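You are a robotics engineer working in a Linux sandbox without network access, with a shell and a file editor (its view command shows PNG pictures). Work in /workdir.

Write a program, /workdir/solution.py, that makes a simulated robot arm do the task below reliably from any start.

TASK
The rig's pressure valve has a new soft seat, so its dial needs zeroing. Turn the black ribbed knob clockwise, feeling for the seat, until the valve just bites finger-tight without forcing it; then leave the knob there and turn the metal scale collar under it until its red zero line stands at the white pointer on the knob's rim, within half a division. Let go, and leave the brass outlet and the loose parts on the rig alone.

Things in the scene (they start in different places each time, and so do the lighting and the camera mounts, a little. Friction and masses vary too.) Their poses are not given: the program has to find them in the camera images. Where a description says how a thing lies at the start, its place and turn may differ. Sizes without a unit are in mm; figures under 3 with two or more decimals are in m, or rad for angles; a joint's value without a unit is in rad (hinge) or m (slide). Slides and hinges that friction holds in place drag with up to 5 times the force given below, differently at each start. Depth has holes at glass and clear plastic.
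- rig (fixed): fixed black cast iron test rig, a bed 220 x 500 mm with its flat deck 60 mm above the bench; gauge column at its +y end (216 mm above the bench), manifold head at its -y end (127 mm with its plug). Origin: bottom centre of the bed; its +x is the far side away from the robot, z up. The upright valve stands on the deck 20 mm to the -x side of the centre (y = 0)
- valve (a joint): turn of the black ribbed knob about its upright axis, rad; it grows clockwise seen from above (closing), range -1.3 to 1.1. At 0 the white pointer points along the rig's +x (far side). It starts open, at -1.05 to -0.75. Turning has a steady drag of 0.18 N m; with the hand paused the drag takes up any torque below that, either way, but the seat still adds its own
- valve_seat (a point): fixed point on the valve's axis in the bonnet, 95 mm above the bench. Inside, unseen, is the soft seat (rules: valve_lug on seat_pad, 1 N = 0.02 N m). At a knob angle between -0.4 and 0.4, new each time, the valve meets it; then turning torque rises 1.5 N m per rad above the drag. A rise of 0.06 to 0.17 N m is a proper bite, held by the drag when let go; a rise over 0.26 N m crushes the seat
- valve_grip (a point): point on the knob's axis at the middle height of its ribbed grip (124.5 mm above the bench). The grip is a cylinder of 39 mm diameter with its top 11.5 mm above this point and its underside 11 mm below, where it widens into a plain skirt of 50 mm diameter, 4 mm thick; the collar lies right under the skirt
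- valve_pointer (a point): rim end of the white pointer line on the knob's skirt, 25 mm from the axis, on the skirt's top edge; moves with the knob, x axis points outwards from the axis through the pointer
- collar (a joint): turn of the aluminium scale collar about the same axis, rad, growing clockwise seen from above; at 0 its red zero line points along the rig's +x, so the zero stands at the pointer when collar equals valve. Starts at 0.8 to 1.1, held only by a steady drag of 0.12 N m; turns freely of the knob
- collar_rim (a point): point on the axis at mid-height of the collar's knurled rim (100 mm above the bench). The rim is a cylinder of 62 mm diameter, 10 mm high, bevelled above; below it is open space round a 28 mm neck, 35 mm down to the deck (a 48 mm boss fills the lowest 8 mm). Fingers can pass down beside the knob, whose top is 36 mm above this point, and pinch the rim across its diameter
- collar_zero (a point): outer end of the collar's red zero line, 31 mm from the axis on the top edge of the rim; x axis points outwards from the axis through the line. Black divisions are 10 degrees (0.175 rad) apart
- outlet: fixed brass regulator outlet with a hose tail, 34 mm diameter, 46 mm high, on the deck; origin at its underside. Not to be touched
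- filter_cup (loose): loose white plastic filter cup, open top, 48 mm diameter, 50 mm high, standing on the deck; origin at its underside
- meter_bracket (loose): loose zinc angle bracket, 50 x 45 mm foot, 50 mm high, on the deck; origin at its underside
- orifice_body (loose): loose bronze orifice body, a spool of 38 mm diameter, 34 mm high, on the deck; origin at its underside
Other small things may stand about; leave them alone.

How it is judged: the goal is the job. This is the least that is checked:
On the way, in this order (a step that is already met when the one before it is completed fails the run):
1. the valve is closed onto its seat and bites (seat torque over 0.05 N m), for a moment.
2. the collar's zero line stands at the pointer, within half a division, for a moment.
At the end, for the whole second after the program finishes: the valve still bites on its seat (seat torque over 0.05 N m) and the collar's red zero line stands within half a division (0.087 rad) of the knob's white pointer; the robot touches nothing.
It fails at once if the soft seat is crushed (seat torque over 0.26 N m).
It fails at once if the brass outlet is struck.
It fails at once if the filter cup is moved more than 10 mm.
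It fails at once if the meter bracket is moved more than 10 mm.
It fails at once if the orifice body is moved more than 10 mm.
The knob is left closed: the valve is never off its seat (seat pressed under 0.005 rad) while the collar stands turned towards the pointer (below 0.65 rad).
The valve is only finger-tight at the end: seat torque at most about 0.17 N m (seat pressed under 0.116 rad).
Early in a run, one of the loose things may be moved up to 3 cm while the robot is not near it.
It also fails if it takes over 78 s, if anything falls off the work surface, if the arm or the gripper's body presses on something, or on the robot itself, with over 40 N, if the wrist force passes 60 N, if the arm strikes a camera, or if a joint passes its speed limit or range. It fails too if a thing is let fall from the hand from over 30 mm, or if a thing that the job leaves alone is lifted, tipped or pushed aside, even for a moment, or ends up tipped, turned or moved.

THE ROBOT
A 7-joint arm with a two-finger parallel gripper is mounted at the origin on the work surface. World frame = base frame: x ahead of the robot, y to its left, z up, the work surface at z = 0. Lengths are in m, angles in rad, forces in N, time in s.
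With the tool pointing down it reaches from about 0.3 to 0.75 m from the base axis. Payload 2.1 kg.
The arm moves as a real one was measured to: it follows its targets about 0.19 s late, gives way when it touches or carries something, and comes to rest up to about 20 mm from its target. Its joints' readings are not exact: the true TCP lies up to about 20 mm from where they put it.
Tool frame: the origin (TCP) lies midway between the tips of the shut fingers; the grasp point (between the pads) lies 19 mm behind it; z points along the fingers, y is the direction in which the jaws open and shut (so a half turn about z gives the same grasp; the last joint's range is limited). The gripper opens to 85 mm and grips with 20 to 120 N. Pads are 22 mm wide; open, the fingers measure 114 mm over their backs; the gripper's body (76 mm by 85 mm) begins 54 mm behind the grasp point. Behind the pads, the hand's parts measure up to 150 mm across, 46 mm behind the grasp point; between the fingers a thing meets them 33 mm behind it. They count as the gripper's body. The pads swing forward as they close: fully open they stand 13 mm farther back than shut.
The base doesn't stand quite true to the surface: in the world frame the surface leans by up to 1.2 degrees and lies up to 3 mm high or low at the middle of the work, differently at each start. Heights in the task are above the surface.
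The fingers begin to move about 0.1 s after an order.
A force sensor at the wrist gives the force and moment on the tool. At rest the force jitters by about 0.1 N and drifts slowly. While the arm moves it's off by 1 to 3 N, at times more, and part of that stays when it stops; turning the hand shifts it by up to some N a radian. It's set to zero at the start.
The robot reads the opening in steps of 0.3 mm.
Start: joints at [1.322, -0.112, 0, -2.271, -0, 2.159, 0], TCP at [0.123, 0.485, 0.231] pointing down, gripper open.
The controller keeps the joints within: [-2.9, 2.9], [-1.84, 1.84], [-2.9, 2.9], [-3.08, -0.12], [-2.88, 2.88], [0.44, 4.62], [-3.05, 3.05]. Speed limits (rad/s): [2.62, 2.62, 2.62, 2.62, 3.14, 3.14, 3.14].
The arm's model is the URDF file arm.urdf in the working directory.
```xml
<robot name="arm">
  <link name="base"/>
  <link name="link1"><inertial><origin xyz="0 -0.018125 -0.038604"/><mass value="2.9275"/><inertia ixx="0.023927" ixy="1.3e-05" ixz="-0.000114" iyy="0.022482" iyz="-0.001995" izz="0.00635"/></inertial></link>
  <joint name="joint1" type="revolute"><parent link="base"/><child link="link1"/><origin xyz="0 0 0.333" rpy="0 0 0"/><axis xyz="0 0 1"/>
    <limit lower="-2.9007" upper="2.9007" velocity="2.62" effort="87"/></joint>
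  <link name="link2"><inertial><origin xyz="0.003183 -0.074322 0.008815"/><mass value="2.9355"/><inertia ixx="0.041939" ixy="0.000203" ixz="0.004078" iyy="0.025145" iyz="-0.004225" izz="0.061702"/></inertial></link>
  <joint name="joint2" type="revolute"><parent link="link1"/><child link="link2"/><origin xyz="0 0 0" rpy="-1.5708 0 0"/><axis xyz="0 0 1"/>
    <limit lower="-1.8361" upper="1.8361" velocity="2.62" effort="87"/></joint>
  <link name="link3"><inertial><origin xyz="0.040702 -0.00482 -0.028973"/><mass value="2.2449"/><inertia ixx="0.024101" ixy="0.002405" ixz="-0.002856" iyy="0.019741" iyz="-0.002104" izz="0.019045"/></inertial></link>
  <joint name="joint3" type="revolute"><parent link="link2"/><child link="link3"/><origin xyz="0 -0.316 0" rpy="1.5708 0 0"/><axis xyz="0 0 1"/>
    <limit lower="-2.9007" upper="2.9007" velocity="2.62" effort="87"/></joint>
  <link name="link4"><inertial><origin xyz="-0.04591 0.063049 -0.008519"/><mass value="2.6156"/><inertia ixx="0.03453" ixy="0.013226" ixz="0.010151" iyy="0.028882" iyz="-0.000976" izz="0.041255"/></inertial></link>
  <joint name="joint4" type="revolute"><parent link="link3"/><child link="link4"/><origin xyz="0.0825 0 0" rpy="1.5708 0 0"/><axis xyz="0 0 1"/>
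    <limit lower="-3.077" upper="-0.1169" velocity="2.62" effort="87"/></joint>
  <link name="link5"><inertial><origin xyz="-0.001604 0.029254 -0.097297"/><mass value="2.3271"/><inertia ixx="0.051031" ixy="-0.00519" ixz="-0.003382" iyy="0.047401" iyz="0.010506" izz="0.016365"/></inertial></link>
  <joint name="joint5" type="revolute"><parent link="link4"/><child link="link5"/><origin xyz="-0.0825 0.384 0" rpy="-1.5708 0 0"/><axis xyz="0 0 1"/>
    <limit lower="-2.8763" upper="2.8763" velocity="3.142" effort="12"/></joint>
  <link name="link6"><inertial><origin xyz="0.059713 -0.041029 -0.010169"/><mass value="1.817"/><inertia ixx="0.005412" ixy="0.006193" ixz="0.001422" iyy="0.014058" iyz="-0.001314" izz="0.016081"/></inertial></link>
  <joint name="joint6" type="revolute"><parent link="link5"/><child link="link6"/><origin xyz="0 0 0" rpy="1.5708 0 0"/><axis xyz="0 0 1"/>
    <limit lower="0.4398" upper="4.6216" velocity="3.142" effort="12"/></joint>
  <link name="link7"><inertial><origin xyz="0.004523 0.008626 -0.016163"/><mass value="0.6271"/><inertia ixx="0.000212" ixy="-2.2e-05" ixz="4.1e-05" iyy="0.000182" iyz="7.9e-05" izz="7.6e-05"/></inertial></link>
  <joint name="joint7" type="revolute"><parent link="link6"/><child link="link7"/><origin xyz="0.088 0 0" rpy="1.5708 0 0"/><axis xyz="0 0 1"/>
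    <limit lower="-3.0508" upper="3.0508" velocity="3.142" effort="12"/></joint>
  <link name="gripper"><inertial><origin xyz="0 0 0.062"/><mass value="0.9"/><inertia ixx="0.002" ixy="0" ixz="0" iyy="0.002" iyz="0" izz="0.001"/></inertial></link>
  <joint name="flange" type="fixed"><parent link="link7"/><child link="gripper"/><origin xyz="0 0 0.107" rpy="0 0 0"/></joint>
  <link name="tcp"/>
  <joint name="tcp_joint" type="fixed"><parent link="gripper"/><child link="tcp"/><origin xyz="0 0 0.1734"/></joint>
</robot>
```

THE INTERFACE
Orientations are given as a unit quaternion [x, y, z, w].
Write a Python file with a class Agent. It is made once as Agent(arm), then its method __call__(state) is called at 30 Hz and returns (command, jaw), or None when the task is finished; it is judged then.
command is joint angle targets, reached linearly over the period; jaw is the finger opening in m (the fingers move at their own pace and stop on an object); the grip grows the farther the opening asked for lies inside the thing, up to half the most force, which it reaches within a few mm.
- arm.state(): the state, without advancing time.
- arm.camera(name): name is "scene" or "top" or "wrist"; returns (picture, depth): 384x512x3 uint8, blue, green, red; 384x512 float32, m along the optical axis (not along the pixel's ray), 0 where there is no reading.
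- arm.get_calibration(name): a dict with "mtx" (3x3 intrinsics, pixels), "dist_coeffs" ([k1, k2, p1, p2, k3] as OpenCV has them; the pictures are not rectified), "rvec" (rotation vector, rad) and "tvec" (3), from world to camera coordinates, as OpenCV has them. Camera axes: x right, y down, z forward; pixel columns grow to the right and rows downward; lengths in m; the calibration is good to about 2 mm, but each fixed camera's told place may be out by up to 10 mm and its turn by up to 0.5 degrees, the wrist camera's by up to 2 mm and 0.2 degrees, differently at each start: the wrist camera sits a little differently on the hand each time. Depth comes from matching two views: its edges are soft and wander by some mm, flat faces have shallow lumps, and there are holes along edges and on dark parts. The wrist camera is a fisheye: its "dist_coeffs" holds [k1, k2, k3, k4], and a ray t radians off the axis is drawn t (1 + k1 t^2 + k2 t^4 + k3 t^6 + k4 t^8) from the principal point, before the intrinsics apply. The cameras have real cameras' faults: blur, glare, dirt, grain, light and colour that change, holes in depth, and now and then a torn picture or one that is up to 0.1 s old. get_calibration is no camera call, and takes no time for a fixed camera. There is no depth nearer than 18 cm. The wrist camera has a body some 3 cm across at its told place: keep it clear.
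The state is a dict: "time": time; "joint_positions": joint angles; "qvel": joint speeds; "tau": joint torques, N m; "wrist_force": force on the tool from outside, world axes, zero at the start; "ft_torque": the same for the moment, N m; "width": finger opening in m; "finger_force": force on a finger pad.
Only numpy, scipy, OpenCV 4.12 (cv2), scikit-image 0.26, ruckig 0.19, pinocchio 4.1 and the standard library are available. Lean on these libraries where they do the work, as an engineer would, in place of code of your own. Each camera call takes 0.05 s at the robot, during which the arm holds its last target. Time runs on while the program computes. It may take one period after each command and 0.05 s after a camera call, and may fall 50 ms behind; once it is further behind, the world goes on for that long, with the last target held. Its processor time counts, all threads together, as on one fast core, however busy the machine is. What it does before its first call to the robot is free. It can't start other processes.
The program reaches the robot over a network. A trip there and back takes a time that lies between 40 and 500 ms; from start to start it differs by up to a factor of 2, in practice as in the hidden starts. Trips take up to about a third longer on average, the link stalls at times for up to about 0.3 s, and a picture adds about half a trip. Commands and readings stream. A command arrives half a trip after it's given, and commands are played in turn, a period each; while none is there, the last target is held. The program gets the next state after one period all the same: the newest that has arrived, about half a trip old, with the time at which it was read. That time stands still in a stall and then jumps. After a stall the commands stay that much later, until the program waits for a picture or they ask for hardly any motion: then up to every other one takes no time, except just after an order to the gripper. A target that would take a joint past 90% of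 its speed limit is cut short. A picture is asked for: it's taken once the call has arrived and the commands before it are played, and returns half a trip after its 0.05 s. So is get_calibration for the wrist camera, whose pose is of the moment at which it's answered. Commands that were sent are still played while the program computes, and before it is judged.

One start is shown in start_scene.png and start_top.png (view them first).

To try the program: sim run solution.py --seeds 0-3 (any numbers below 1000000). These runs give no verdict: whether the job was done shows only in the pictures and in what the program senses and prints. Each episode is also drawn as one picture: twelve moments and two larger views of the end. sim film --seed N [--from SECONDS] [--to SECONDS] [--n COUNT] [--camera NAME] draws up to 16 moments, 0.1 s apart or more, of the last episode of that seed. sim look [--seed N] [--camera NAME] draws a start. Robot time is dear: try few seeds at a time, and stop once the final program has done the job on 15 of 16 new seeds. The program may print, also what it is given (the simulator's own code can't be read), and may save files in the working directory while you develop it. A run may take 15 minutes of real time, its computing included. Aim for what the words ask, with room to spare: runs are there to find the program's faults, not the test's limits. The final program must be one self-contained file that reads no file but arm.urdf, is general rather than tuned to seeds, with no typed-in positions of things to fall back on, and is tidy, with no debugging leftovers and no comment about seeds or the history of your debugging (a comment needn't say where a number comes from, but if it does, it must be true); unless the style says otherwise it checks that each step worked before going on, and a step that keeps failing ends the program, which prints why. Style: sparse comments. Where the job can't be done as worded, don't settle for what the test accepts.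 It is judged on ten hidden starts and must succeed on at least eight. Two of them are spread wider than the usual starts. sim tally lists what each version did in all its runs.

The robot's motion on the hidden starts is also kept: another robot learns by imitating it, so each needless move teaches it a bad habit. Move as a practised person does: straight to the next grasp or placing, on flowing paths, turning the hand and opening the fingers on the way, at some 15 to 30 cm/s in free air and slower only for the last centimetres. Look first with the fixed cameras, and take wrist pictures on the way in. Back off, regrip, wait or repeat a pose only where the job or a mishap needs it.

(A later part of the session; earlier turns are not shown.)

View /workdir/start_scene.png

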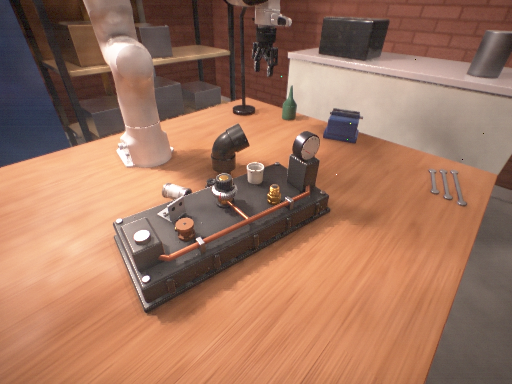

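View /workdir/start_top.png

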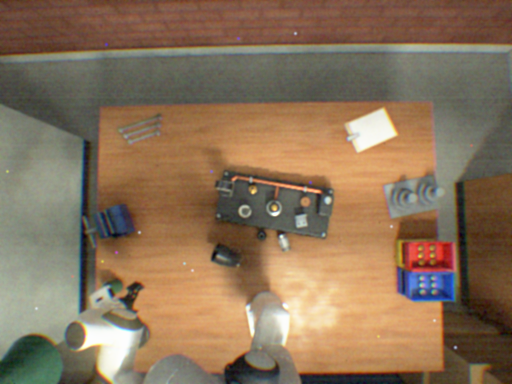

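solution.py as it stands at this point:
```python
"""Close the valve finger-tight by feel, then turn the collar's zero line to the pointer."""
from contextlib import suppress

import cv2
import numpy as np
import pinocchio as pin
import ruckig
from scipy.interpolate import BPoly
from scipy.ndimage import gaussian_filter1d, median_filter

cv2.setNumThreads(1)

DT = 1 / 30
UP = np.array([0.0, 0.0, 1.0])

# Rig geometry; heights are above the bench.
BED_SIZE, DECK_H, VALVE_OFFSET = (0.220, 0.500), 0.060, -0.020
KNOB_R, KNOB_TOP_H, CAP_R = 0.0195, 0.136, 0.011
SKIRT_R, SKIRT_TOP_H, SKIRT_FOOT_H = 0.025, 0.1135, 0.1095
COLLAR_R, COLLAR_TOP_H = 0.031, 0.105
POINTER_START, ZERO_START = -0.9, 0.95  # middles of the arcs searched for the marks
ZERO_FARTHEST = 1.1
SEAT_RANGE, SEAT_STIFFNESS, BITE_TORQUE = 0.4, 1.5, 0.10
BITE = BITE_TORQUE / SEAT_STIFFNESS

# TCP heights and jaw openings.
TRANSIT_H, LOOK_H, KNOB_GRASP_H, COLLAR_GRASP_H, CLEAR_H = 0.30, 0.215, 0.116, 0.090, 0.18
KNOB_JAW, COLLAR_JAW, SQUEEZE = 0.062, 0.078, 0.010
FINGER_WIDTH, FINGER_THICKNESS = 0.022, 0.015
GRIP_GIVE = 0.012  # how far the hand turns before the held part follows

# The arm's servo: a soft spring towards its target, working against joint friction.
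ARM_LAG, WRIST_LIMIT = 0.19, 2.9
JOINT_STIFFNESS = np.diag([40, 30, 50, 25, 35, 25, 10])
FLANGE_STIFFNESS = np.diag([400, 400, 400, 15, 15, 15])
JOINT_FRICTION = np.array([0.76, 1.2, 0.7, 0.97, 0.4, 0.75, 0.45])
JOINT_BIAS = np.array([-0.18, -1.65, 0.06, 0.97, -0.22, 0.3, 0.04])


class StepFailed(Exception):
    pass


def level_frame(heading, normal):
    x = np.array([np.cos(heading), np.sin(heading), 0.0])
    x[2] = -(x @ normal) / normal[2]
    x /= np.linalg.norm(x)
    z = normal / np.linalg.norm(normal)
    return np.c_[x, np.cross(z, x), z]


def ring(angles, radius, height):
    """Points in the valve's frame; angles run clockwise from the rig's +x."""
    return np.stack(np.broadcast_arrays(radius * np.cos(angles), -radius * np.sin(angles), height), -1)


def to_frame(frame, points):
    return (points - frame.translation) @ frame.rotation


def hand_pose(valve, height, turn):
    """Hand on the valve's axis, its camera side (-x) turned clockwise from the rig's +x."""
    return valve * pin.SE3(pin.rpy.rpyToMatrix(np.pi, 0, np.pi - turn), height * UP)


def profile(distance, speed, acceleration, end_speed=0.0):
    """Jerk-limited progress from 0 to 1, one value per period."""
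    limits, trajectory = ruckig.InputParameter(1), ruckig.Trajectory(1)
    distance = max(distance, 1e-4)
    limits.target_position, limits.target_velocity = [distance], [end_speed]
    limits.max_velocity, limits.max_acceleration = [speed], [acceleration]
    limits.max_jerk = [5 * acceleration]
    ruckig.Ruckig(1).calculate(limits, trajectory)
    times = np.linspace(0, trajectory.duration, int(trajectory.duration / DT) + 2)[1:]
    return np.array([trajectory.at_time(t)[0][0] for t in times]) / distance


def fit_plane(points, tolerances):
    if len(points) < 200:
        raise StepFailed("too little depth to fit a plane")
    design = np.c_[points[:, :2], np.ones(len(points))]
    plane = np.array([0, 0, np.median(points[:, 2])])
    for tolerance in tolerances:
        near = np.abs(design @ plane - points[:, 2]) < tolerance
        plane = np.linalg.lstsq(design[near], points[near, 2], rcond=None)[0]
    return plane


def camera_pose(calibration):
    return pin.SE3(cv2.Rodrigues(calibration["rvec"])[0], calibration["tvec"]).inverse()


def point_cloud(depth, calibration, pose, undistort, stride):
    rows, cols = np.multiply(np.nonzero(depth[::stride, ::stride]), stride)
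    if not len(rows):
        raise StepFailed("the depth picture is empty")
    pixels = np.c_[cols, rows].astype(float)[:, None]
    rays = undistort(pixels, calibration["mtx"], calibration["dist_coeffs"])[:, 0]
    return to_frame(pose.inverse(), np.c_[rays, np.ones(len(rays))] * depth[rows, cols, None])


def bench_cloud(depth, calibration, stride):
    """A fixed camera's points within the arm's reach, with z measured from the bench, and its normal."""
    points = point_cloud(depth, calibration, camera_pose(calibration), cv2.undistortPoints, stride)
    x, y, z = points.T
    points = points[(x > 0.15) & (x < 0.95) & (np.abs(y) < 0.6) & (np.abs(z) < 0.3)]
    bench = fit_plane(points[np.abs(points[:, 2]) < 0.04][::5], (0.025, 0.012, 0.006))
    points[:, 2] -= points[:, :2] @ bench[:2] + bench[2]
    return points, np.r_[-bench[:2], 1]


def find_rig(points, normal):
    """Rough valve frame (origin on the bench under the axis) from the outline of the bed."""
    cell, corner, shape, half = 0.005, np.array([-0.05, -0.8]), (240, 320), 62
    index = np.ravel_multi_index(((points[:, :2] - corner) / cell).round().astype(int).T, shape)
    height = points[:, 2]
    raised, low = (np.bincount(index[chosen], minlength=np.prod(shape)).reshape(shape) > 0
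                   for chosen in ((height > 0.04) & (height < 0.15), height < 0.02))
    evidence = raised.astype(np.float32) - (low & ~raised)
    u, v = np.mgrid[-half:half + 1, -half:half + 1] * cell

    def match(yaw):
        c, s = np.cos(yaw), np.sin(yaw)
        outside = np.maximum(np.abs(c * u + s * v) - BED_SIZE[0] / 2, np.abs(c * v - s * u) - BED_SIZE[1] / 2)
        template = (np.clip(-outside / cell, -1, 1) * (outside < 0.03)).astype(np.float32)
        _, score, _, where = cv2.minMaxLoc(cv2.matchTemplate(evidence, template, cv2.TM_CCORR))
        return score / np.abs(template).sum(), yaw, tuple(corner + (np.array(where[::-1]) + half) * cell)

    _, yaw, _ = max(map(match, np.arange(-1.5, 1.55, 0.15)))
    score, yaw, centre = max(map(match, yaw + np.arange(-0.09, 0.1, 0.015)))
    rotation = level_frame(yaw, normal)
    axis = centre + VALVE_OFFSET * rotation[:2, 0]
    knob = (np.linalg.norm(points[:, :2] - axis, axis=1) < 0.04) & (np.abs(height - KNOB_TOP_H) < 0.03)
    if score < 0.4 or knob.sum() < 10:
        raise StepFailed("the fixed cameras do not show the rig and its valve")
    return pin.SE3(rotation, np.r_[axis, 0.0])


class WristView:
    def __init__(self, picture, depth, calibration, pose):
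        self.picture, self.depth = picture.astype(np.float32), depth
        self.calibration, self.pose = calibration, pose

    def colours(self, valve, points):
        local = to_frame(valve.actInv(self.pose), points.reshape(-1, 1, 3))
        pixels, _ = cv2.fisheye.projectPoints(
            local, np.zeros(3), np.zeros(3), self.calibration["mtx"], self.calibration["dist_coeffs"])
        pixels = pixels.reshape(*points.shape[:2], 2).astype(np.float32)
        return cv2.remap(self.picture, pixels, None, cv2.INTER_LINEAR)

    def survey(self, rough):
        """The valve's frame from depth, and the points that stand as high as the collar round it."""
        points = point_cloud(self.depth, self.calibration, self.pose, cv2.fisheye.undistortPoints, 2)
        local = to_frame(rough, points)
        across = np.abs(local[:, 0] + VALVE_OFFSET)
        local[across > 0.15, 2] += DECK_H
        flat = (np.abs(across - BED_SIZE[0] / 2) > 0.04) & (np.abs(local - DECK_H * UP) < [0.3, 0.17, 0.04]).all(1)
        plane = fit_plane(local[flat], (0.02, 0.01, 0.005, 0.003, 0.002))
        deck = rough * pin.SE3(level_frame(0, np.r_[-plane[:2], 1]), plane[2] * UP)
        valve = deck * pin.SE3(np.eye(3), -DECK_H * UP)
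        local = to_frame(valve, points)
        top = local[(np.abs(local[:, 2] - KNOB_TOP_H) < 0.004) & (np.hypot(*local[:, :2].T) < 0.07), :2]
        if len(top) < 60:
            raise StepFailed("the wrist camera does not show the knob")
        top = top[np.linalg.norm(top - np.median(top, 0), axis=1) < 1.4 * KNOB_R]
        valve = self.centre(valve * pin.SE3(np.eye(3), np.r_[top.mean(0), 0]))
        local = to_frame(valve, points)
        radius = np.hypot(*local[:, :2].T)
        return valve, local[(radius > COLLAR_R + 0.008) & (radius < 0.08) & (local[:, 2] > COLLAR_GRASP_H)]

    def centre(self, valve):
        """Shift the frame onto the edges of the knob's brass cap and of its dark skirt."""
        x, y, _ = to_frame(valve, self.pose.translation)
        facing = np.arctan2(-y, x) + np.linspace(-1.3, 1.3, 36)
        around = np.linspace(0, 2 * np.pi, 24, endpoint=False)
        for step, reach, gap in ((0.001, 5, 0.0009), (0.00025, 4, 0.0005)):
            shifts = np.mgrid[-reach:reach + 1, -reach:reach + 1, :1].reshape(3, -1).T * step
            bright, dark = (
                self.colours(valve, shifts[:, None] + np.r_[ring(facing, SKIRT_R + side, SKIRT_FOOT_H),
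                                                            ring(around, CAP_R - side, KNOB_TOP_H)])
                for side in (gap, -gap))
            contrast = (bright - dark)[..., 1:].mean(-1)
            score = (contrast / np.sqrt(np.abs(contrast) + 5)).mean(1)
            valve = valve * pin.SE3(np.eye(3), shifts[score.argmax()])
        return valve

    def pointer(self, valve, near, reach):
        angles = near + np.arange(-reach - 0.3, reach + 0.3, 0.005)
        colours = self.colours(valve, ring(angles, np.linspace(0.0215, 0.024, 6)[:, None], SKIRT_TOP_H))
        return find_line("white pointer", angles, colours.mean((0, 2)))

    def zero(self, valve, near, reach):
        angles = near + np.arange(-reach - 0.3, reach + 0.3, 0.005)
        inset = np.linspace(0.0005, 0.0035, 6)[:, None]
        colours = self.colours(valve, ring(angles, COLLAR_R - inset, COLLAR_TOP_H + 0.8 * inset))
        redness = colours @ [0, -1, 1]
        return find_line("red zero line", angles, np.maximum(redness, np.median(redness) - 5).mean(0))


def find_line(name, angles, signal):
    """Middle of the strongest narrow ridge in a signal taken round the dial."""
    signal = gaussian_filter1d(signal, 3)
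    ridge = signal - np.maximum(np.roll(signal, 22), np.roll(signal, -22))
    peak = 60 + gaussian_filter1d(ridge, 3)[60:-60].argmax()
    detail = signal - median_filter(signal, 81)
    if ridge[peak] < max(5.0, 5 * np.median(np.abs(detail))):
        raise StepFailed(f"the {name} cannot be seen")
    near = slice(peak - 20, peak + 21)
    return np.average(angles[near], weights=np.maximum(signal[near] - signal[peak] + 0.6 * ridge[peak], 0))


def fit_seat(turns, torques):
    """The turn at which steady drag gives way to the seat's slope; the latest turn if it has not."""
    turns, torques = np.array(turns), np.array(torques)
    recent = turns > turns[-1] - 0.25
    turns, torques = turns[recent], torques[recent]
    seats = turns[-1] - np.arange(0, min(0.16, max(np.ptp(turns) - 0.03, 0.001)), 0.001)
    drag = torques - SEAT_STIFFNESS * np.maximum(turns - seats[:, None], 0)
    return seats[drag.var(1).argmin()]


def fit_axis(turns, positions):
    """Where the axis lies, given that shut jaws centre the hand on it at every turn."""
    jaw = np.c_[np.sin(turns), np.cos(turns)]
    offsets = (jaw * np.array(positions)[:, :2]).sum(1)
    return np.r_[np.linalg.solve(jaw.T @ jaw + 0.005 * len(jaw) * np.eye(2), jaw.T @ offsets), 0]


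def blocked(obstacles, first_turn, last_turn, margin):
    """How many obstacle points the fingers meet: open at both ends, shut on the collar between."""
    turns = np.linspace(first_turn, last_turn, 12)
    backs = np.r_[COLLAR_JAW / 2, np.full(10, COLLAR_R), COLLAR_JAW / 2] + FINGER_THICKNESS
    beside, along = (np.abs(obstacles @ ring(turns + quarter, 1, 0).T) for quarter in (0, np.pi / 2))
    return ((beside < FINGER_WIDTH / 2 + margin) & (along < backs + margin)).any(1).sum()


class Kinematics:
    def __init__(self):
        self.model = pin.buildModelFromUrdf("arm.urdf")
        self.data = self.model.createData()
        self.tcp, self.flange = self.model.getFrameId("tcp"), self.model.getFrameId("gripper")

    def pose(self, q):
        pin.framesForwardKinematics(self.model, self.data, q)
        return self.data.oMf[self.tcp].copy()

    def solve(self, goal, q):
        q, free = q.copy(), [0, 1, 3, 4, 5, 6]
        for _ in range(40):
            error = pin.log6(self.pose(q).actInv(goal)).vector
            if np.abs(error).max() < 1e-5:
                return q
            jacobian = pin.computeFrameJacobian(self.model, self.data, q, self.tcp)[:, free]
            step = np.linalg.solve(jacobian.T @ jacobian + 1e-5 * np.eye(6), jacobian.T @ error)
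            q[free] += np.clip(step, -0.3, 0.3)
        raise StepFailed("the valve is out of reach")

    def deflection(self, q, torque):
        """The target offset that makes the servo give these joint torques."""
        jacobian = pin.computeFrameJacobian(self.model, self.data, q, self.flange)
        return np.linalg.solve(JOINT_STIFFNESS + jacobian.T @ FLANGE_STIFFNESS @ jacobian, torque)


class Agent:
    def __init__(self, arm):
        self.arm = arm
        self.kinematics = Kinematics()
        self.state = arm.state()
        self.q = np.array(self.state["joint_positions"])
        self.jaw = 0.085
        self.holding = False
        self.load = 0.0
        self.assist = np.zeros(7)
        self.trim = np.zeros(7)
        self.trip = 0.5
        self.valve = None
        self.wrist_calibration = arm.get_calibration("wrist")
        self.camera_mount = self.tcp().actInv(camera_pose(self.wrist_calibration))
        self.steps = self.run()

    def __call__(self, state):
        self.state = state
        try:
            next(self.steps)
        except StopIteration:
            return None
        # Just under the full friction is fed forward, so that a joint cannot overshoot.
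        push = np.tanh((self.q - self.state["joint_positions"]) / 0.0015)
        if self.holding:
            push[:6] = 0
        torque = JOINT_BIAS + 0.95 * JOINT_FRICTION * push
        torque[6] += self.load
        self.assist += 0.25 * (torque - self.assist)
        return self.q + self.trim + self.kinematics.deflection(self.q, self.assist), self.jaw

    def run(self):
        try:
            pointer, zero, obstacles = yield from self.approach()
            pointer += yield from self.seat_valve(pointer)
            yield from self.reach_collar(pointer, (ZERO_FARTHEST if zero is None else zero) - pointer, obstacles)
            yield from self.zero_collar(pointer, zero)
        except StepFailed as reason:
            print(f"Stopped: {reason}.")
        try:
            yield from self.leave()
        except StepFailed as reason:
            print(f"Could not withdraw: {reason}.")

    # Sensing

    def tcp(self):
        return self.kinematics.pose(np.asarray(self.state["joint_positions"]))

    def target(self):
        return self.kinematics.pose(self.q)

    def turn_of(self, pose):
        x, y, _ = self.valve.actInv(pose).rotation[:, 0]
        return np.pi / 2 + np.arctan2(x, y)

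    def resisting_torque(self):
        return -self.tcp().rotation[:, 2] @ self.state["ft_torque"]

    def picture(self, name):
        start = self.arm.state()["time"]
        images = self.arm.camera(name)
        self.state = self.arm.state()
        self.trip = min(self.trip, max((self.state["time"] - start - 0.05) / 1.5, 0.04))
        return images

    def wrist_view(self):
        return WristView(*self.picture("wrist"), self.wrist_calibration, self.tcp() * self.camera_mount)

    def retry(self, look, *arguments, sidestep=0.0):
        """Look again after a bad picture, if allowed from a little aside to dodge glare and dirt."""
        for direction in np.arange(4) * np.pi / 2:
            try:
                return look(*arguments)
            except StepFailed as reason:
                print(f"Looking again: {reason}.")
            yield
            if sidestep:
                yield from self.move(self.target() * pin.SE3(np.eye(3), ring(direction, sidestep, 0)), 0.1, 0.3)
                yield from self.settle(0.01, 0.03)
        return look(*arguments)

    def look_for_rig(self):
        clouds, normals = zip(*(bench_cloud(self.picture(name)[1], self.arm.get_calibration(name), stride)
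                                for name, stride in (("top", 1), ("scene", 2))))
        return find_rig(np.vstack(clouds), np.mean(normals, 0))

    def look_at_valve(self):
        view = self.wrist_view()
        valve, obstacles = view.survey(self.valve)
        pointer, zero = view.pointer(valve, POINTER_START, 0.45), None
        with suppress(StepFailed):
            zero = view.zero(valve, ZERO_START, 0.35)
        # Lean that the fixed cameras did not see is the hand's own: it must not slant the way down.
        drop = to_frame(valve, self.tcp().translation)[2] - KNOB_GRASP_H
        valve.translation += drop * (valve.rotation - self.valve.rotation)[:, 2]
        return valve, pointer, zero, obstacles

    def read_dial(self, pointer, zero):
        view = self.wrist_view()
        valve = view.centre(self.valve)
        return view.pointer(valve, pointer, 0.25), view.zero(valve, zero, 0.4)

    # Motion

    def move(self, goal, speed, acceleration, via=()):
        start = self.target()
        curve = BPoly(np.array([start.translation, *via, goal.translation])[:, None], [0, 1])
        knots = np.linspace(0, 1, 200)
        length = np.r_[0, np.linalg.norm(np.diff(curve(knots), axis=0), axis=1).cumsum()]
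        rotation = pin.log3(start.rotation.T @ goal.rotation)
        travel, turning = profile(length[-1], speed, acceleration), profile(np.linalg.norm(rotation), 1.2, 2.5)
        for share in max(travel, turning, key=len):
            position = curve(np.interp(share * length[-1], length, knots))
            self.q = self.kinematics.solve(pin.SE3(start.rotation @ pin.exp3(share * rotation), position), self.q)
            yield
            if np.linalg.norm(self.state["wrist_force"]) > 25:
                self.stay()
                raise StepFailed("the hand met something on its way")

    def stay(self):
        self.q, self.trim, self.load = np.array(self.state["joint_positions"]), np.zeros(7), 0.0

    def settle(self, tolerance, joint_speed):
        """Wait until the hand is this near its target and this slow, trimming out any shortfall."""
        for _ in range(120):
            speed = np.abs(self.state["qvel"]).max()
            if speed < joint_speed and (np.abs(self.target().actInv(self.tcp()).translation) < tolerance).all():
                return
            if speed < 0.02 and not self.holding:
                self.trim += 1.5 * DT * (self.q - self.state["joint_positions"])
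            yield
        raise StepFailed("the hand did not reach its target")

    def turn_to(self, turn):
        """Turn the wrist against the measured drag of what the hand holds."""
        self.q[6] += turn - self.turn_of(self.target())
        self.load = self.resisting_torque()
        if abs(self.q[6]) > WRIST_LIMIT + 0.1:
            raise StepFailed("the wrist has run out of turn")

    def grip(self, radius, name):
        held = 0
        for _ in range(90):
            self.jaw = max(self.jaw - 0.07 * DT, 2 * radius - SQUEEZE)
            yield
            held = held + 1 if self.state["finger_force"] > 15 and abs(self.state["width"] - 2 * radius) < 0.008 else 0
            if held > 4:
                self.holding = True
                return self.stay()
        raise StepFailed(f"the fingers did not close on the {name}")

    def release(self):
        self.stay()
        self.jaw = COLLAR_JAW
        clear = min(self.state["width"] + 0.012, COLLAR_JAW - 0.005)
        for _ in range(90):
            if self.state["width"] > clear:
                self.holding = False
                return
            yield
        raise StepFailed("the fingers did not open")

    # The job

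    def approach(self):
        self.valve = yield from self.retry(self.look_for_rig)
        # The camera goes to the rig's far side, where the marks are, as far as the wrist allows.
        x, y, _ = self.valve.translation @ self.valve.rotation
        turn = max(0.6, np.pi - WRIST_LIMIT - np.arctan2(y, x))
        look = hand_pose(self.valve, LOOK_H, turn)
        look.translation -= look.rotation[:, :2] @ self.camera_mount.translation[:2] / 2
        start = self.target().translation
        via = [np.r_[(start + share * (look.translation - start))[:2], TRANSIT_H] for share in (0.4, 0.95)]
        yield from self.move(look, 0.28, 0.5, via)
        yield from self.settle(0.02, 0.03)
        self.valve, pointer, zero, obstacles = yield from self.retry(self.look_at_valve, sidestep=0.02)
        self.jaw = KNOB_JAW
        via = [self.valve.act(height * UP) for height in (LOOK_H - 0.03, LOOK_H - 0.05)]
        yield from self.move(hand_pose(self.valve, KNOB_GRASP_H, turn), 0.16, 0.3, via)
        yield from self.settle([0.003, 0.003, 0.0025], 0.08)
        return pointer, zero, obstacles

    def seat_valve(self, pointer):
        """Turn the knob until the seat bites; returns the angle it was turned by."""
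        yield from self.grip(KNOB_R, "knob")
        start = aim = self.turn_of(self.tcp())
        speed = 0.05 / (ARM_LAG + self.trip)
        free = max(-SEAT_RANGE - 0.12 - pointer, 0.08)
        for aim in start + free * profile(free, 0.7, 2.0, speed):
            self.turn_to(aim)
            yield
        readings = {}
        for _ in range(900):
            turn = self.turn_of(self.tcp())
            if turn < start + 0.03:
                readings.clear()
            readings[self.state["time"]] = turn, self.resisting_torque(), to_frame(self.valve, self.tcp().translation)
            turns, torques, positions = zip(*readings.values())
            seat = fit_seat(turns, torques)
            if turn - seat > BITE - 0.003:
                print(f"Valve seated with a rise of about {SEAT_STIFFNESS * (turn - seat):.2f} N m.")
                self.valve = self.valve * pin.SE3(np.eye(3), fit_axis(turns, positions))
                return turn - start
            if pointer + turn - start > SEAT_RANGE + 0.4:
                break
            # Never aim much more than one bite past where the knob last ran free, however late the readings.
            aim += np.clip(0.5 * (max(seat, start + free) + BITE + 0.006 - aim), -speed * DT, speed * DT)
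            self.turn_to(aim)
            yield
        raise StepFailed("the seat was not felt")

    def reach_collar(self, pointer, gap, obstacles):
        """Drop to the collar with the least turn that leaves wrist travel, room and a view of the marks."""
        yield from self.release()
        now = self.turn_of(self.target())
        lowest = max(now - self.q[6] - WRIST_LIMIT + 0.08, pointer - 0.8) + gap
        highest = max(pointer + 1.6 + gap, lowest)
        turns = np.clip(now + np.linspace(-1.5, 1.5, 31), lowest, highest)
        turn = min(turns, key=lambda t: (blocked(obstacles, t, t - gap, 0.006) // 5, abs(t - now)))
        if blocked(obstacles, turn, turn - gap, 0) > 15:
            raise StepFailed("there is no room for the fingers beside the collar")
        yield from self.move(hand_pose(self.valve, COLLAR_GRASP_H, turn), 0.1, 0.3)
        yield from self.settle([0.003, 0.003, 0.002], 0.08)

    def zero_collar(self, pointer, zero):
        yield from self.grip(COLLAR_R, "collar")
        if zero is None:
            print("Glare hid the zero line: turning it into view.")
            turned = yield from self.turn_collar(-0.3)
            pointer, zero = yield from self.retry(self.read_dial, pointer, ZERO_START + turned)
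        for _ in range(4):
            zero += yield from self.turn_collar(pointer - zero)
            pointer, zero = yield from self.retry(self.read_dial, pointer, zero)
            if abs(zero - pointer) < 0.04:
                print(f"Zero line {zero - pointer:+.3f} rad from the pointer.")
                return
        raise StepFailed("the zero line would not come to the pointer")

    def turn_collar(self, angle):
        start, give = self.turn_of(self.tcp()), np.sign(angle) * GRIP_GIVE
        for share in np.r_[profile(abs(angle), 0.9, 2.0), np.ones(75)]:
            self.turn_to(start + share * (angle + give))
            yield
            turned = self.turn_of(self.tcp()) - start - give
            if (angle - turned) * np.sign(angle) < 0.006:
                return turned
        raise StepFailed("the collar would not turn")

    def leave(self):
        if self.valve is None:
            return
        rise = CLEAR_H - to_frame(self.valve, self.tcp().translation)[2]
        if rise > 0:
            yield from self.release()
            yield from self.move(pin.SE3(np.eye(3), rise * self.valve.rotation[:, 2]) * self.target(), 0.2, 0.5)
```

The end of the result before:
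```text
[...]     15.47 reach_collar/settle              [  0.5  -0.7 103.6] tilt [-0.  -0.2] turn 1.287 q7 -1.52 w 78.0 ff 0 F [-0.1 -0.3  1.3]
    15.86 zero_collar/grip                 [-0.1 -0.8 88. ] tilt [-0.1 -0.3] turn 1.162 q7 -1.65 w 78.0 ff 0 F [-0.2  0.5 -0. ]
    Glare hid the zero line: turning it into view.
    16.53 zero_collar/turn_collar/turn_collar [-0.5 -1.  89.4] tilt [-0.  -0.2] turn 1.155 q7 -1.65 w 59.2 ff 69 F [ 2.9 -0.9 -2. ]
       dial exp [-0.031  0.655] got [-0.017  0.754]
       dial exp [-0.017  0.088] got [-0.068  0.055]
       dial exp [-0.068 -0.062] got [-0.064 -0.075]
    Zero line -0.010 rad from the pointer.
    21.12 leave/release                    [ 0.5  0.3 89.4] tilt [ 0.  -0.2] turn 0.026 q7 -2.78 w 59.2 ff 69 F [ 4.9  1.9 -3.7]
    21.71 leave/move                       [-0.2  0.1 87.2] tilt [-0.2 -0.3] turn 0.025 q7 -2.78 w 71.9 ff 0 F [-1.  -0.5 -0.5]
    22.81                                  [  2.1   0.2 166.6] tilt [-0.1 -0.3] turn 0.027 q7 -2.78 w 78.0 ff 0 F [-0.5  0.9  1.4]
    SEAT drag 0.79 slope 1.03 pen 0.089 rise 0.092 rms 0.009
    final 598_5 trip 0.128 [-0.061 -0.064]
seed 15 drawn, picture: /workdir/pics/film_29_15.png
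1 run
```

```bash
cd /workdir; sed -i 's/# Just under the full friction is fed forward, so that a joint cannot overshoot./# Just under the full friction is fed forward, so that the joints do not hunt./' solution.py; sed -n '1,45p;235,520p' solution.py; sim run solution.py --seeds 100-107
```

```text
"""Close the valve finger-tight by feel, then turn the collar's zero line to the pointer."""
from contextlib import suppress

import cv2
import numpy as np
import pinocchio as pin
import ruckig
from scipy.interpolate import BPoly
from scipy.ndimage import gaussian_filter1d, median_filter

cv2.setNumThreads(1)

DT = 1 / 30
UP = np.array([0.0, 0.0, 1.0])

# Rig geometry; heights are above the bench.
BED_SIZE, DECK_H, VALVE_OFFSET = (0.220, 0.500), 0.060, -0.020
KNOB_R, KNOB_TOP_H, CAP_R = 0.0195, 0.136, 0.011
SKIRT_R, SKIRT_TOP_H, SKIRT_FOOT_H = 0.025, 0.1135, 0.1095
COLLAR_R, COLLAR_TOP_H = 0.031, 0.105
POINTER_START, ZERO_START = -0.9, 0.95  # middles of the arcs searched for the marks
ZERO_FARTHEST = 1.1
SEAT_RANGE, SEAT_STIFFNESS, BITE_TORQUE = 0.4, 1.5, 0.10
BITE = BITE_TORQUE / SEAT_STIFFNESS

# TCP heights and jaw openings.
TRANSIT_H, LOOK_H, KNOB_GRASP_H, COLLAR_GRASP_H, CLEAR_H = 0.30, 0.215, 0.116, 0.090, 0.18
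KNOB_JAW, COLLAR_JAW, SQUEEZE = 0.062, 0.078, 0.010
FINGER_WIDTH, FINGER_THICKNESS = 0.022, 0.015
GRIP_GIVE = 0.012  # how far the hand turns before the held part follows

# The arm's servo: a soft spring towards its target, working against joint friction.
ARM_LAG, WRIST_LIMIT = 0.19, 2.9
JOINT_STIFFNESS = np.diag([40, 30, 50, 25, 35, 25, 10])
FLANGE_STIFFNESS = np.diag([400, 400, 400, 15, 15, 15])
JOINT_FRICTION = np.array([0.76, 1.2, 0.7, 0.97, 0.4, 0.75, 0.45])
JOINT_BIAS = np.array([-0.18, -1.65, 0.06, 0.97, -0.22, 0.3, 0.04])


class StepFailed(Exception):
    pass


def level_frame(heading, normal):
    x = np.array([np.cos(heading), np.sin(heading), 0.0])


class Kinematics:
    def __init__(self):
        self.model = pin.buildModelFromUrdf("arm.urdf")
        self.data = self.model.createData()
        self.tcp, self.flange = self.model.getFrameId("tcp"), self.model.getFrameId("gripper")

    def pose(self, q):
        pin.framesForwardKinematics(self.model, self.data, q)
        return self.data.oMf[self.tcp].copy()

    def solve(self, goal, q):
        q, free = q.copy(), [0, 1, 3, 4, 5, 6]
        for _ in range(40):
            error = pin.log6(self.pose(q).actInv(goal)).vector
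            if np.abs(error).max() < 1e-5:
                return q
            jacobian = pin.computeFrameJacobian(self.model, self.data, q, self.tcp)[:, free]
            step = np.linalg.solve(jacobian.T @ jacobian + 1e-5 * np.eye(6), jacobian.T @ error)
            q[free] += np.clip(step, -0.3, 0.3)
        raise StepFailed("the valve is out of reach")

    def deflection(self, q, torque):
        """The target offset that makes the servo give these joint torques."""
        jacobian = pin.computeFrameJacobian(self.model, self.data, q, self.flange)
        return np.linalg.solve(JOINT_STIFFNESS + jacobian.T @ FLANGE_STIFFNESS @ jacobian, torque)


class Agent:
    def __init__(self, arm):
        self.arm = arm
        self.kinematics = Kinematics()
        self.state = arm.state()
        self.q = np.array(self.state["joint_positions"])
        self.jaw = 0.085
        self.holding = False
        self.load = 0.0
        self.assist = np.zeros(7)
        self.trim = np.zeros(7)
        self.trip = 0.5
        self.valve = None
        self.wrist_calibration = arm.get_calibration("wrist")
        self.camera_mount = self.tcp().actInv(camera_pose(self.wrist_calibration))
        self.steps = self.run()

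    def __call__(self, state):
        self.state = state
        try:
            next(self.steps)
        except StopIteration:
            return None
        # Just under the full friction is fed forward, so that the joints do not hunt.
        push = np.tanh((self.q - self.state["joint_positions"]) / 0.0015)
        if self.holding:
            push[:6] = 0
        torque = JOINT_BIAS + 0.95 * JOINT_FRICTION * push
        torque[6] += self.load
        self.assist += 0.25 * (torque - self.assist)
        return self.q + self.trim + self.kinematics.deflection(self.q, self.assist), self.jaw

    def run(self):
        try:
            pointer, zero, obstacles = yield from self.approach()
            pointer += yield from self.seat_valve(pointer)
            yield from self.reach_collar(pointer, (ZERO_FARTHEST if zero is None else zero) - pointer, obstacles)
            yield from self.zero_collar(pointer, zero)
        except StepFailed as reason:
            print(f"Stopped: {reason}.")
        try:
            yield from self.leave()
        except StepFailed as reason:
            print(f"Could not withdraw: {reason}.")

    # Sensing

    def tcp(self):
        return self.kinematics.pose(np.asarray(self.state["joint_positions"]))

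    def target(self):
        return self.kinematics.pose(self.q)

    def turn_of(self, pose):
        x, y, _ = self.valve.actInv(pose).rotation[:, 0]
        return np.pi / 2 + np.arctan2(x, y)

    def resisting_torque(self):
        return -self.tcp().rotation[:, 2] @ self.state["ft_torque"]

    def picture(self, name):
        start = self.arm.state()["time"]
        images = self.arm.camera(name)
        self.state = self.arm.state()
        self.trip = min(self.trip, max((self.state["time"] - start - 0.05) / 1.5, 0.04))
        return images

    def wrist_view(self):
        return WristView(*self.picture("wrist"), self.wrist_calibration, self.tcp() * self.camera_mount)

    def retry(self, look, *arguments, sidestep=0.0):
        """Look again after a bad picture, if allowed from a little aside to dodge glare and dirt."""
        for direction in np.arange(4) * np.pi / 2:
            try:
                return look(*arguments)
            except StepFailed as reason:
                print(f"Looking again: {reason}.")
            yield
            if sidestep:
                yield from self.move(self.target() * pin.SE3(np.eye(3), ring(direction, sidestep, 0)), 0.1, 0.3)
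                yield from self.settle(0.01, 0.03)
        return look(*arguments)

    def look_for_rig(self):
        clouds, normals = zip(*(bench_cloud(self.picture(name)[1], self.arm.get_calibration(name), stride)
                                for name, stride in (("top", 1), ("scene", 2))))
        return find_rig(np.vstack(clouds), np.mean(normals, 0))

    def look_at_valve(self):
        view = self.wrist_view()
        valve, obstacles = view.survey(self.valve)
        pointer, zero = view.pointer(valve, POINTER_START, 0.45), None
        with suppress(StepFailed):
            zero = view.zero(valve, ZERO_START, 0.35)
        # Lean that the fixed cameras did not see is the hand's own: it must not slant the way down.
        drop = to_frame(valve, self.tcp().translation)[2] - KNOB_GRASP_H
        valve.translation += drop * (valve.rotation - self.valve.rotation)[:, 2]
        return valve, pointer, zero, obstacles

    def read_dial(self, pointer, zero):
        view = self.wrist_view()
        valve = view.centre(self.valve)
        return view.pointer(valve, pointer, 0.25), view.zero(valve, zero, 0.4)

    # Motion

    def move(self, goal, speed, acceleration, via=()):
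        start = self.target()
        curve = BPoly(np.array([start.translation, *via, goal.translation])[:, None], [0, 1])
        knots = np.linspace(0, 1, 200)
        length = np.r_[0, np.linalg.norm(np.diff(curve(knots), axis=0), axis=1).cumsum()]
        rotation = pin.log3(start.rotation.T @ goal.rotation)
        travel, turning = profile(length[-1], speed, acceleration), profile(np.linalg.norm(rotation), 1.2, 2.5)
        for share in max(travel, turning, key=len):
            position = curve(np.interp(share * length[-1], length, knots))
            self.q = self.kinematics.solve(pin.SE3(start.rotation @ pin.exp3(share * rotation), position), self.q)
            yield
            if np.linalg.norm(self.state["wrist_force"]) > 25:
                self.stay()
                raise StepFailed("the hand met something on its way")

    def stay(self):
        self.q, self.trim, self.load = np.array(self.state["joint_positions"]), np.zeros(7), 0.0

    def settle(self, tolerance, joint_speed):
        """Wait until the hand is this near its target and this slow, trimming out any shortfall."""
        for _ in range(120):
            speed = np.abs(self.state["qvel"]).max()
            if speed < joint_speed and (np.abs(self.target().actInv(self.tcp()).translation) < tolerance).all():
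                return
            if speed < 0.02 and not self.holding:
                self.trim += 1.5 * DT * (self.q - self.state["joint_positions"])
            yield
        raise StepFailed("the hand did not reach its target")

    def turn_to(self, turn):
        """Turn the wrist against the measured drag of what the hand holds."""
        self.q[6] += turn - self.turn_of(self.target())
        self.load = self.resisting_torque()
        if abs(self.q[6]) > WRIST_LIMIT + 0.1:
            raise StepFailed("the wrist has run out of turn")

    def grip(self, radius, name):
        held = 0
        for _ in range(90):
            self.jaw = max(self.jaw - 0.07 * DT, 2 * radius - SQUEEZE)
            yield
            held = held + 1 if self.state["finger_force"] > 15 and abs(self.state["width"] - 2 * radius) < 0.008 else 0
            if held > 4:
                self.holding = True
                return self.stay()
        raise StepFailed(f"the fingers did not close on the {name}")

    def release(self):
        self.stay()
        self.jaw = COLLAR_JAW
        clear = min(self.state["width"] + 0.012, COLLAR_JAW - 0.005)
        for _ in range(90):
            if self.state["width"] > clear:
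                self.holding = False
                return
            yield
        raise StepFailed("the fingers did not open")

    # The job

    def approach(self):
        self.valve = yield from self.retry(self.look_for_rig)
        # The camera goes to the rig's far side, where the marks are, as far as the wrist allows.
        x, y, _ = self.valve.translation @ self.valve.rotation
        turn = max(0.6, np.pi - WRIST_LIMIT - np.arctan2(y, x))
        look = hand_pose(self.valve, LOOK_H, turn)
        look.translation -= look.rotation[:, :2] @ self.camera_mount.translation[:2] / 2
        start = self.target().translation
        via = [np.r_[(start + share * (look.translation - start))[:2], TRANSIT_H] for share in (0.4, 0.95)]
        yield from self.move(look, 0.28, 0.5, via)
        yield from self.settle(0.02, 0.03)
        self.valve, pointer, zero, obstacles = yield from self.retry(self.look_at_valve, sidestep=0.02)
        self.jaw = KNOB_JAW
        via = [self.valve.act(height * UP) for height in (LOOK_H - 0.03, LOOK_H - 0.05)]
        yield from self.move(hand_pose(self.valve, KNOB_GRASP_H, turn), 0.16, 0.3, via)
        yield from self.settle([0.003, 0.003, 0.0025], 0.08)
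        return pointer, zero, obstacles

    def seat_valve(self, pointer):
        """Turn the knob until the seat bites; returns the angle it was turned by."""
        yield from self.grip(KNOB_R, "knob")
        start = aim = self.turn_of(self.tcp())
        speed = 0.05 / (ARM_LAG + self.trip)
        free = max(-SEAT_RANGE - 0.12 - pointer, 0.08)
        for aim in start + free * profile(free, 0.7, 2.0, speed):
            self.turn_to(aim)
            yield
        readings = {}
        for _ in range(900):
            turn = self.turn_of(self.tcp())
            if turn < start + 0.03:
                readings.clear()
            readings[self.state["time"]] = turn, self.resisting_torque(), to_frame(self.valve, self.tcp().translation)
            turns, torques, positions = zip(*readings.values())
            seat = fit_seat(turns, torques)
            if turn - seat > BITE - 0.003:
                print(f"Valve seated with a rise of about {SEAT_STIFFNESS * (turn - seat):.2f} N m.")
                self.valve = self.valve * pin.SE3(np.eye(3), fit_axis(turns, positions))
                return turn - start
            if pointer + turn - start > SEAT_RANGE + 0.4:
                break
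            # Never aim much more than one bite past where the knob last ran free, however late the readings.
            aim += np.clip(0.5 * (max(seat, start + free) + BITE + 0.006 - aim), -speed * DT, speed * DT)
            self.turn_to(aim)
            yield
        raise StepFailed("the seat was not felt")

    def reach_collar(self, pointer, gap, obstacles):
        """Drop to the collar with the least turn that leaves wrist travel, room and a view of the marks."""
        yield from self.release()
        now = self.turn_of(self.target())
        lowest = max(now - self.q[6] - WRIST_LIMIT + 0.08, pointer - 0.8) + gap
        highest = max(pointer + 1.6 + gap, lowest)
        turns = np.clip(now + np.linspace(-1.5, 1.5, 31), lowest, highest)
        turn = min(turns, key=lambda t: (blocked(obstacles, t, t - gap, 0.006) // 5, abs(t - now)))
        if blocked(obstacles, turn, turn - gap, 0) > 15:
            raise StepFailed("there is no room for the fingers beside the collar")
        yield from self.move(hand_pose(self.valve, COLLAR_GRASP_H, turn), 0.1, 0.3)
        yield from self.settle([0.003, 0.003, 0.002], 0.08)

    def zero_collar(self, pointer, zero):
        yield from self.grip(COLLAR_R, "collar")
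        if zero is None:
            print("Glare hid the zero line: turning it into view.")
            turned = yield from self.turn_collar(-0.3)
            pointer, zero = yield from self.retry(self.read_dial, pointer, ZERO_START + turned)
        for _ in range(4):
            zero += yield from self.turn_collar(pointer - zero)
            pointer, zero = yield from self.retry(self.read_dial, pointer, zero)
            if abs(zero - pointer) < 0.04:
                print(f"Zero line {zero - pointer:+.3f} rad from the pointer.")
                return
        raise StepFailed("the zero line would not come to the pointer")

    def turn_collar(self, angle):
        start, give = self.turn_of(self.tcp()), np.sign(angle) * GRIP_GIVE
        for share in np.r_[profile(abs(angle), 0.9, 2.0), np.ones(75)]:
            self.turn_to(start + share * (angle + give))
            yield
            turned = self.turn_of(self.tcp()) - start - give
            if (angle - turned) * np.sign(angle) < 0.006:
                return turned
        raise StepFailed("the collar would not turn")

    def leave(self):
        if self.valve is None:
            return
        rise = CLEAR_H - to_frame(self.valve, self.tcp().translation)[2]
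        if rise > 0:
            yield from self.release()
            yield from self.move(pin.SE3(np.eye(3), rise * self.valve.rotation[:, 2]) * self.target(), 0.2, 0.5)
seed 100: ran (17.77 s)
  peaks (forces smoothed over 0.04 s; joint_speed as a share of its limit): {'wrist_N': 11.06, 'joint_speed': 0.34}
  printed:
    Valve seated with a rise of about 0.10 N m.
    Zero line +0.017 rad from the pointer.
seed 101: ran (19.25 s)
  peaks (forces smoothed over 0.04 s; joint_speed as a share of its limit): {'wrist_N': 12.25, 'joint_speed': 0.4}
  printed:
    Valve seated with a rise of about 0.10 N m.
    Zero line +0.004 rad from the pointer.
seed 102: ran (21.41 s)
  peaks (forces smoothed over 0.04 s; joint_speed as a share of its limit): {'wrist_N': 11.23, 'joint_speed': 0.36}
  printed:
    Valve seated with a rise of about 0.10 N m.
    Zero line +0.018 rad from the pointer.
seed 103: ran (20.5 s)
  peaks (forces smoothed over 0.04 s; joint_speed as a share of its limit): {'wrist_N': 13.98, 'joint_speed': 0.45}
  printed:
    Valve seated with a rise of about 0.10 N m.
    Zero line +0.014 rad from the pointer.
seed 104: ran (18.08 s, 0.05 s of it while the program computed)
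  peaks (forces smoothed over 0.04 s; joint_speed as a share of its limit): {'wrist_N': 12.0, 'joint_speed': 0.38}
  printed:
    Valve seated with a rise of about 0.10 N m.
    Zero line +0.001 rad from the pointer.
seed 105: ran (20.99 s)
  peaks (forces smoothed over 0.04 s; joint_speed as a share of its limit): {'wrist_N': 11.67, 'joint_speed': 0.4}
  printed:
    Valve seated with a rise of about 0.10 N m.
    Zero line +0.013 rad from the pointer.
seed 106: ran (19.58 s)
  peaks (forces smoothed over 0.04 s; joint_speed as a share of its limit): {'wrist_N': 12.56, 'joint_speed': 0.41}
  printed:
    Valve seated with a rise of about 0.10 N m.
    Zero line +0.012 rad from the pointer.
seed 107: ran (22.57 s)
  peaks (forces smoothed over 0.04 s; joint_speed as a share of its limit): {'wrist_N': 12.7, 'joint_speed': 0.43}
  printed:
    Valve seated with a rise of about 0.10 N m.
    Zero line +0.018 rad from the pointer.
seed 100 drawn, picture: /workdir/pics/film_37_100.png
seed 101 drawn, picture: /workdir/pics/film_37_101.png
seed 102 drawn, picture: /workdir/pics/film_37_102.png
seed 103 drawn, picture: /workdir/pics/film_37_103.png
seed 104 drawn, picture: /workdir/pics/film_37_104.png
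seed 105 drawn, picture: /workdir/pics/film_37_105.png
seed 106 drawn, picture: /workdir/pics/film_37_106.png
seed 107 drawn, picture: /workdir/pics/film_37_107.png
8 run
```

```bash
cd /workdir; sim run solution.py --seeds 108-115 | grep -v -E "drawn|printed:"; python - <<'E'
import cv2,glob,numpy as np
W=[];S=[]
for n in range(100,116):
    im=cv2.imread(sorted(glob.glob(f'pics/film_*_{n}.png'))[-1])
    w=cv2.resize(im[770:950,205:385],(300,300),interpolation=cv2.INTER_CUBIC);cv2.putText(w,str(n),(3,16),0,.55,(0,255,255));W.append(w)
    S.append(np.hstack([im[50:210,50:250],im[500:660,950:1150]]))
g=lambda L:np.vstack([np.hstack(L[i:i+4]) for i in range(0,16,4)])
cv2.imwrite('a.png',g(W));cv2.imwrite('b.png',g(S))
E
sim tally | tail -8
```

View /workdir/a.png

View /workdir/b.png

```text
seed 108: ran (18.08 s, 0.05 s of it while the program computed)
  peaks (forces smoothed over 0.04 s; joint_speed as a share of its limit): {'wrist_N': 12.14, 'joint_speed': 0.37}
    Valve seated with a rise of about 0.10 N m.
    Zero line +0.007 rad from the pointer.
seed 109: ran (21.35 s, 0.05 s of it while the program computed)
  peaks (forces smoothed over 0.04 s; joint_speed as a share of its limit): {'wrist_N': 8.72, 'joint_speed': 0.39}
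    Valve seated with a rise of about 0.10 N m.
    Zero line +0.005 rad from the pointer.
seed 110: ran (18.6 s)
  peaks (forces smoothed over 0.04 s; joint_speed as a share of its limit): {'wrist_N': 11.45, 'joint_speed': 0.37}
    Valve seated with a rise of about 0.10 N m.
    Zero line +0.016 rad from the pointer.
seed 111: ran (17.17 s)
  peaks (forces smoothed over 0.04 s; joint_speed as a share of its limit): {'wrist_N': 13.14, 'joint_speed': 0.43}
    Valve seated with a rise of about 0.10 N m.
    Zero line +0.005 rad from the pointer.
seed 112: ran (17.41 s)
  peaks (forces smoothed over 0.04 s; joint_speed as a share of its limit): {'wrist_N': 15.83, 'joint_speed': 0.39}
    Valve seated with a rise of about 0.10 N m.
    Zero line +0.026 rad from the pointer.
seed 113: ran (20.93 s)
  peaks (forces smoothed over 0.04 s; joint_speed as a share of its limit): {'wrist_N': 11.77, 'joint_speed': 0.39}
    Valve seated with a rise of about 0.10 N m.
    Zero line -0.005 rad from the pointer.
seed 114: ran (20.35 s)
  peaks (forces smoothed over 0.04 s; joint_speed as a share of its limit): {'wrist_N': 12.75, 'joint_speed': 0.42}
    Valve seated with a rise of about 0.10 N m.
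    Zero line +0.005 rad from the pointer.
seed 115: ran (20.92 s)
  peaks (forces smoothed over 0.04 s; joint_speed as a share of its limit): {'wrist_N': 12.87, 'joint_speed': 0.44}
    Valve seated with a rise of about 0.10 N m.
    Zero line +0.019 rad from the pointer.
8 run
version 3, dev.py: 2 runs, on seeds 0-1; peak wrist force 19 N, highest fall 0 mm, largest shift of a thing to be left alone 0 mm
version 4, dev.py: 3 runs, on seeds 2-4; peak wrist force 0 N, highest fall 0 mm, largest shift of a thing to be left alone 0 mm
version 5, dev.py: 3 runs, on seeds 2-4; peak wrist force 15 N, highest fall 0 mm, largest shift of a thing to be left alone 0 mm
version 6, dev2.py: 1 runs, on seeds 5; peak wrist force 14 N, highest fall 0 mm, largest shift of a thing to be left alone 0 mm
version 7, dev.py: 3 runs, on seeds 6-8; peak wrist force 14 N, highest fall 0 mm, largest shift of a thing to be left alone 0 mm
version 8, dev.py: 6 runs, on seeds 10-15; peak wrist force 13 N, highest fall 0 mm, largest shift of a thing to be left alone 0 mm
version 9, dev2.py: 1 runs, on seeds 15; peak wrist force 12 N, highest fall 0 mm, largest shift of a thing to be left alone 0 mm
version 10, solution.py as it stands: 16 runs, on seeds 100-115; peak wrist force 16 N, highest fall 0 mm, largest shift of a thing to be left alone 0 mm
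```

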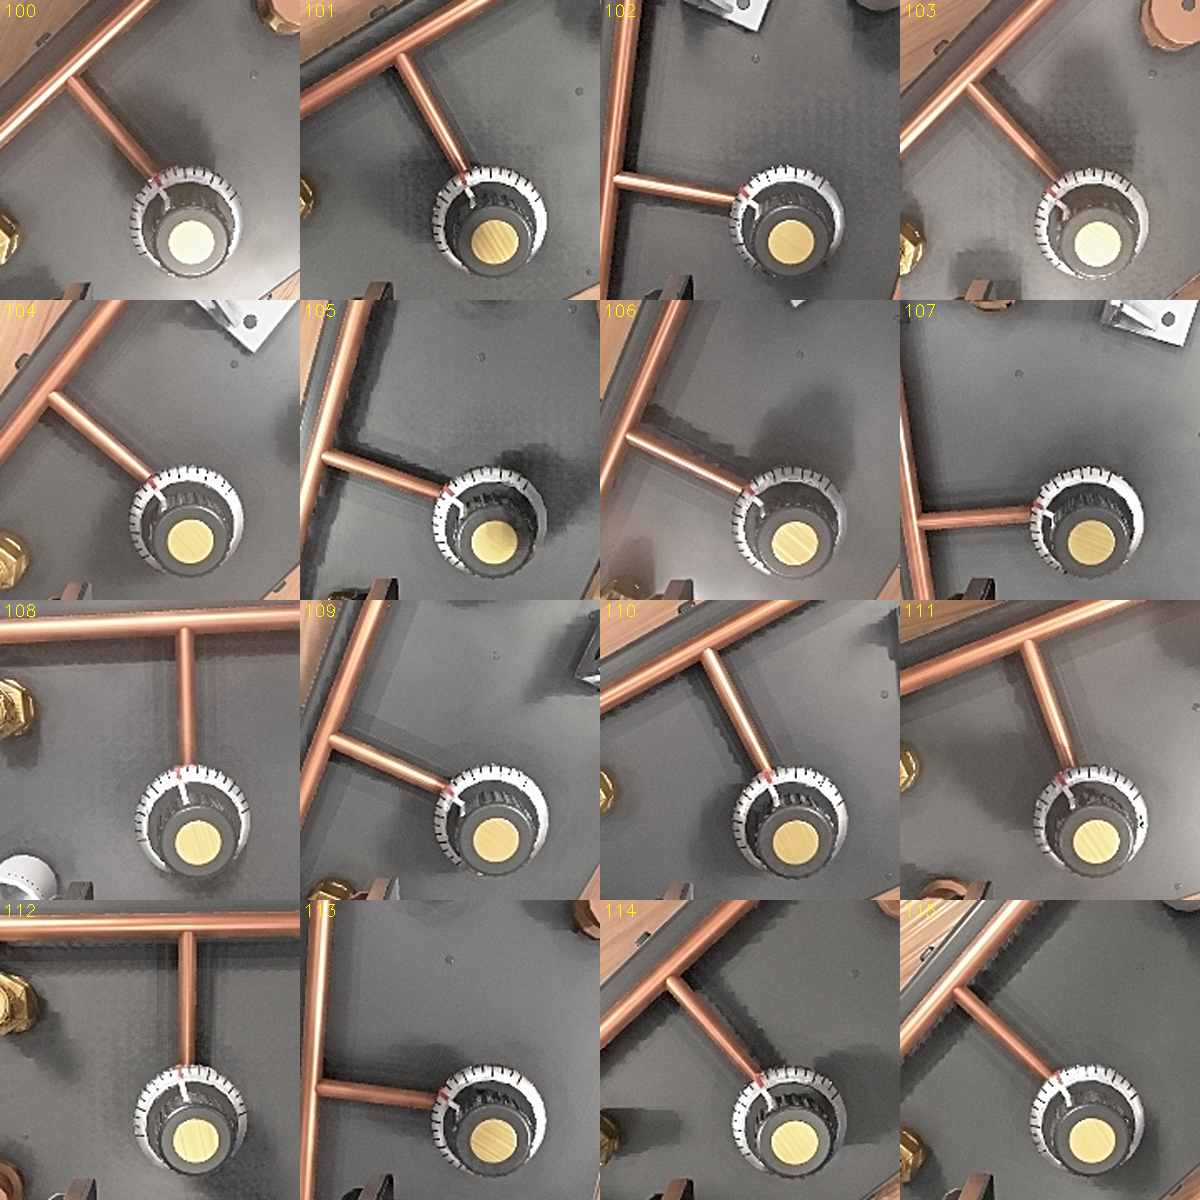

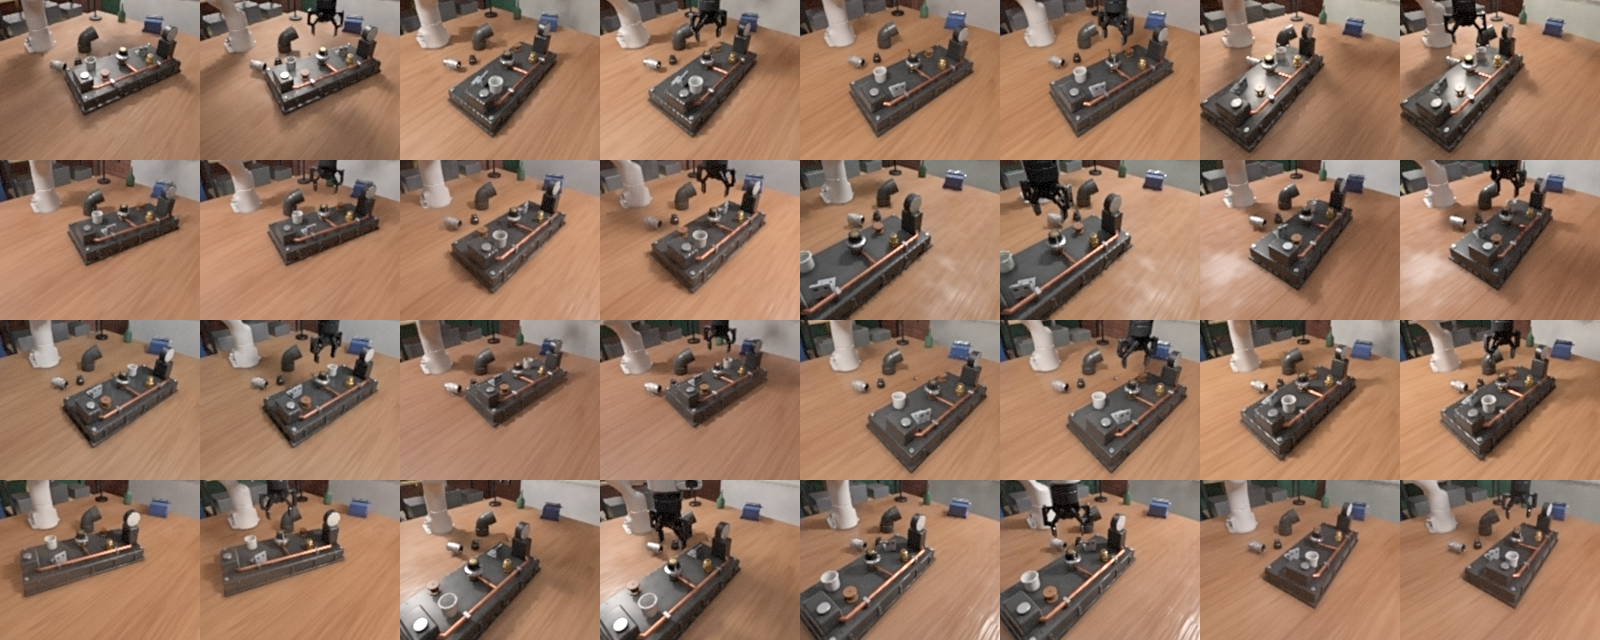

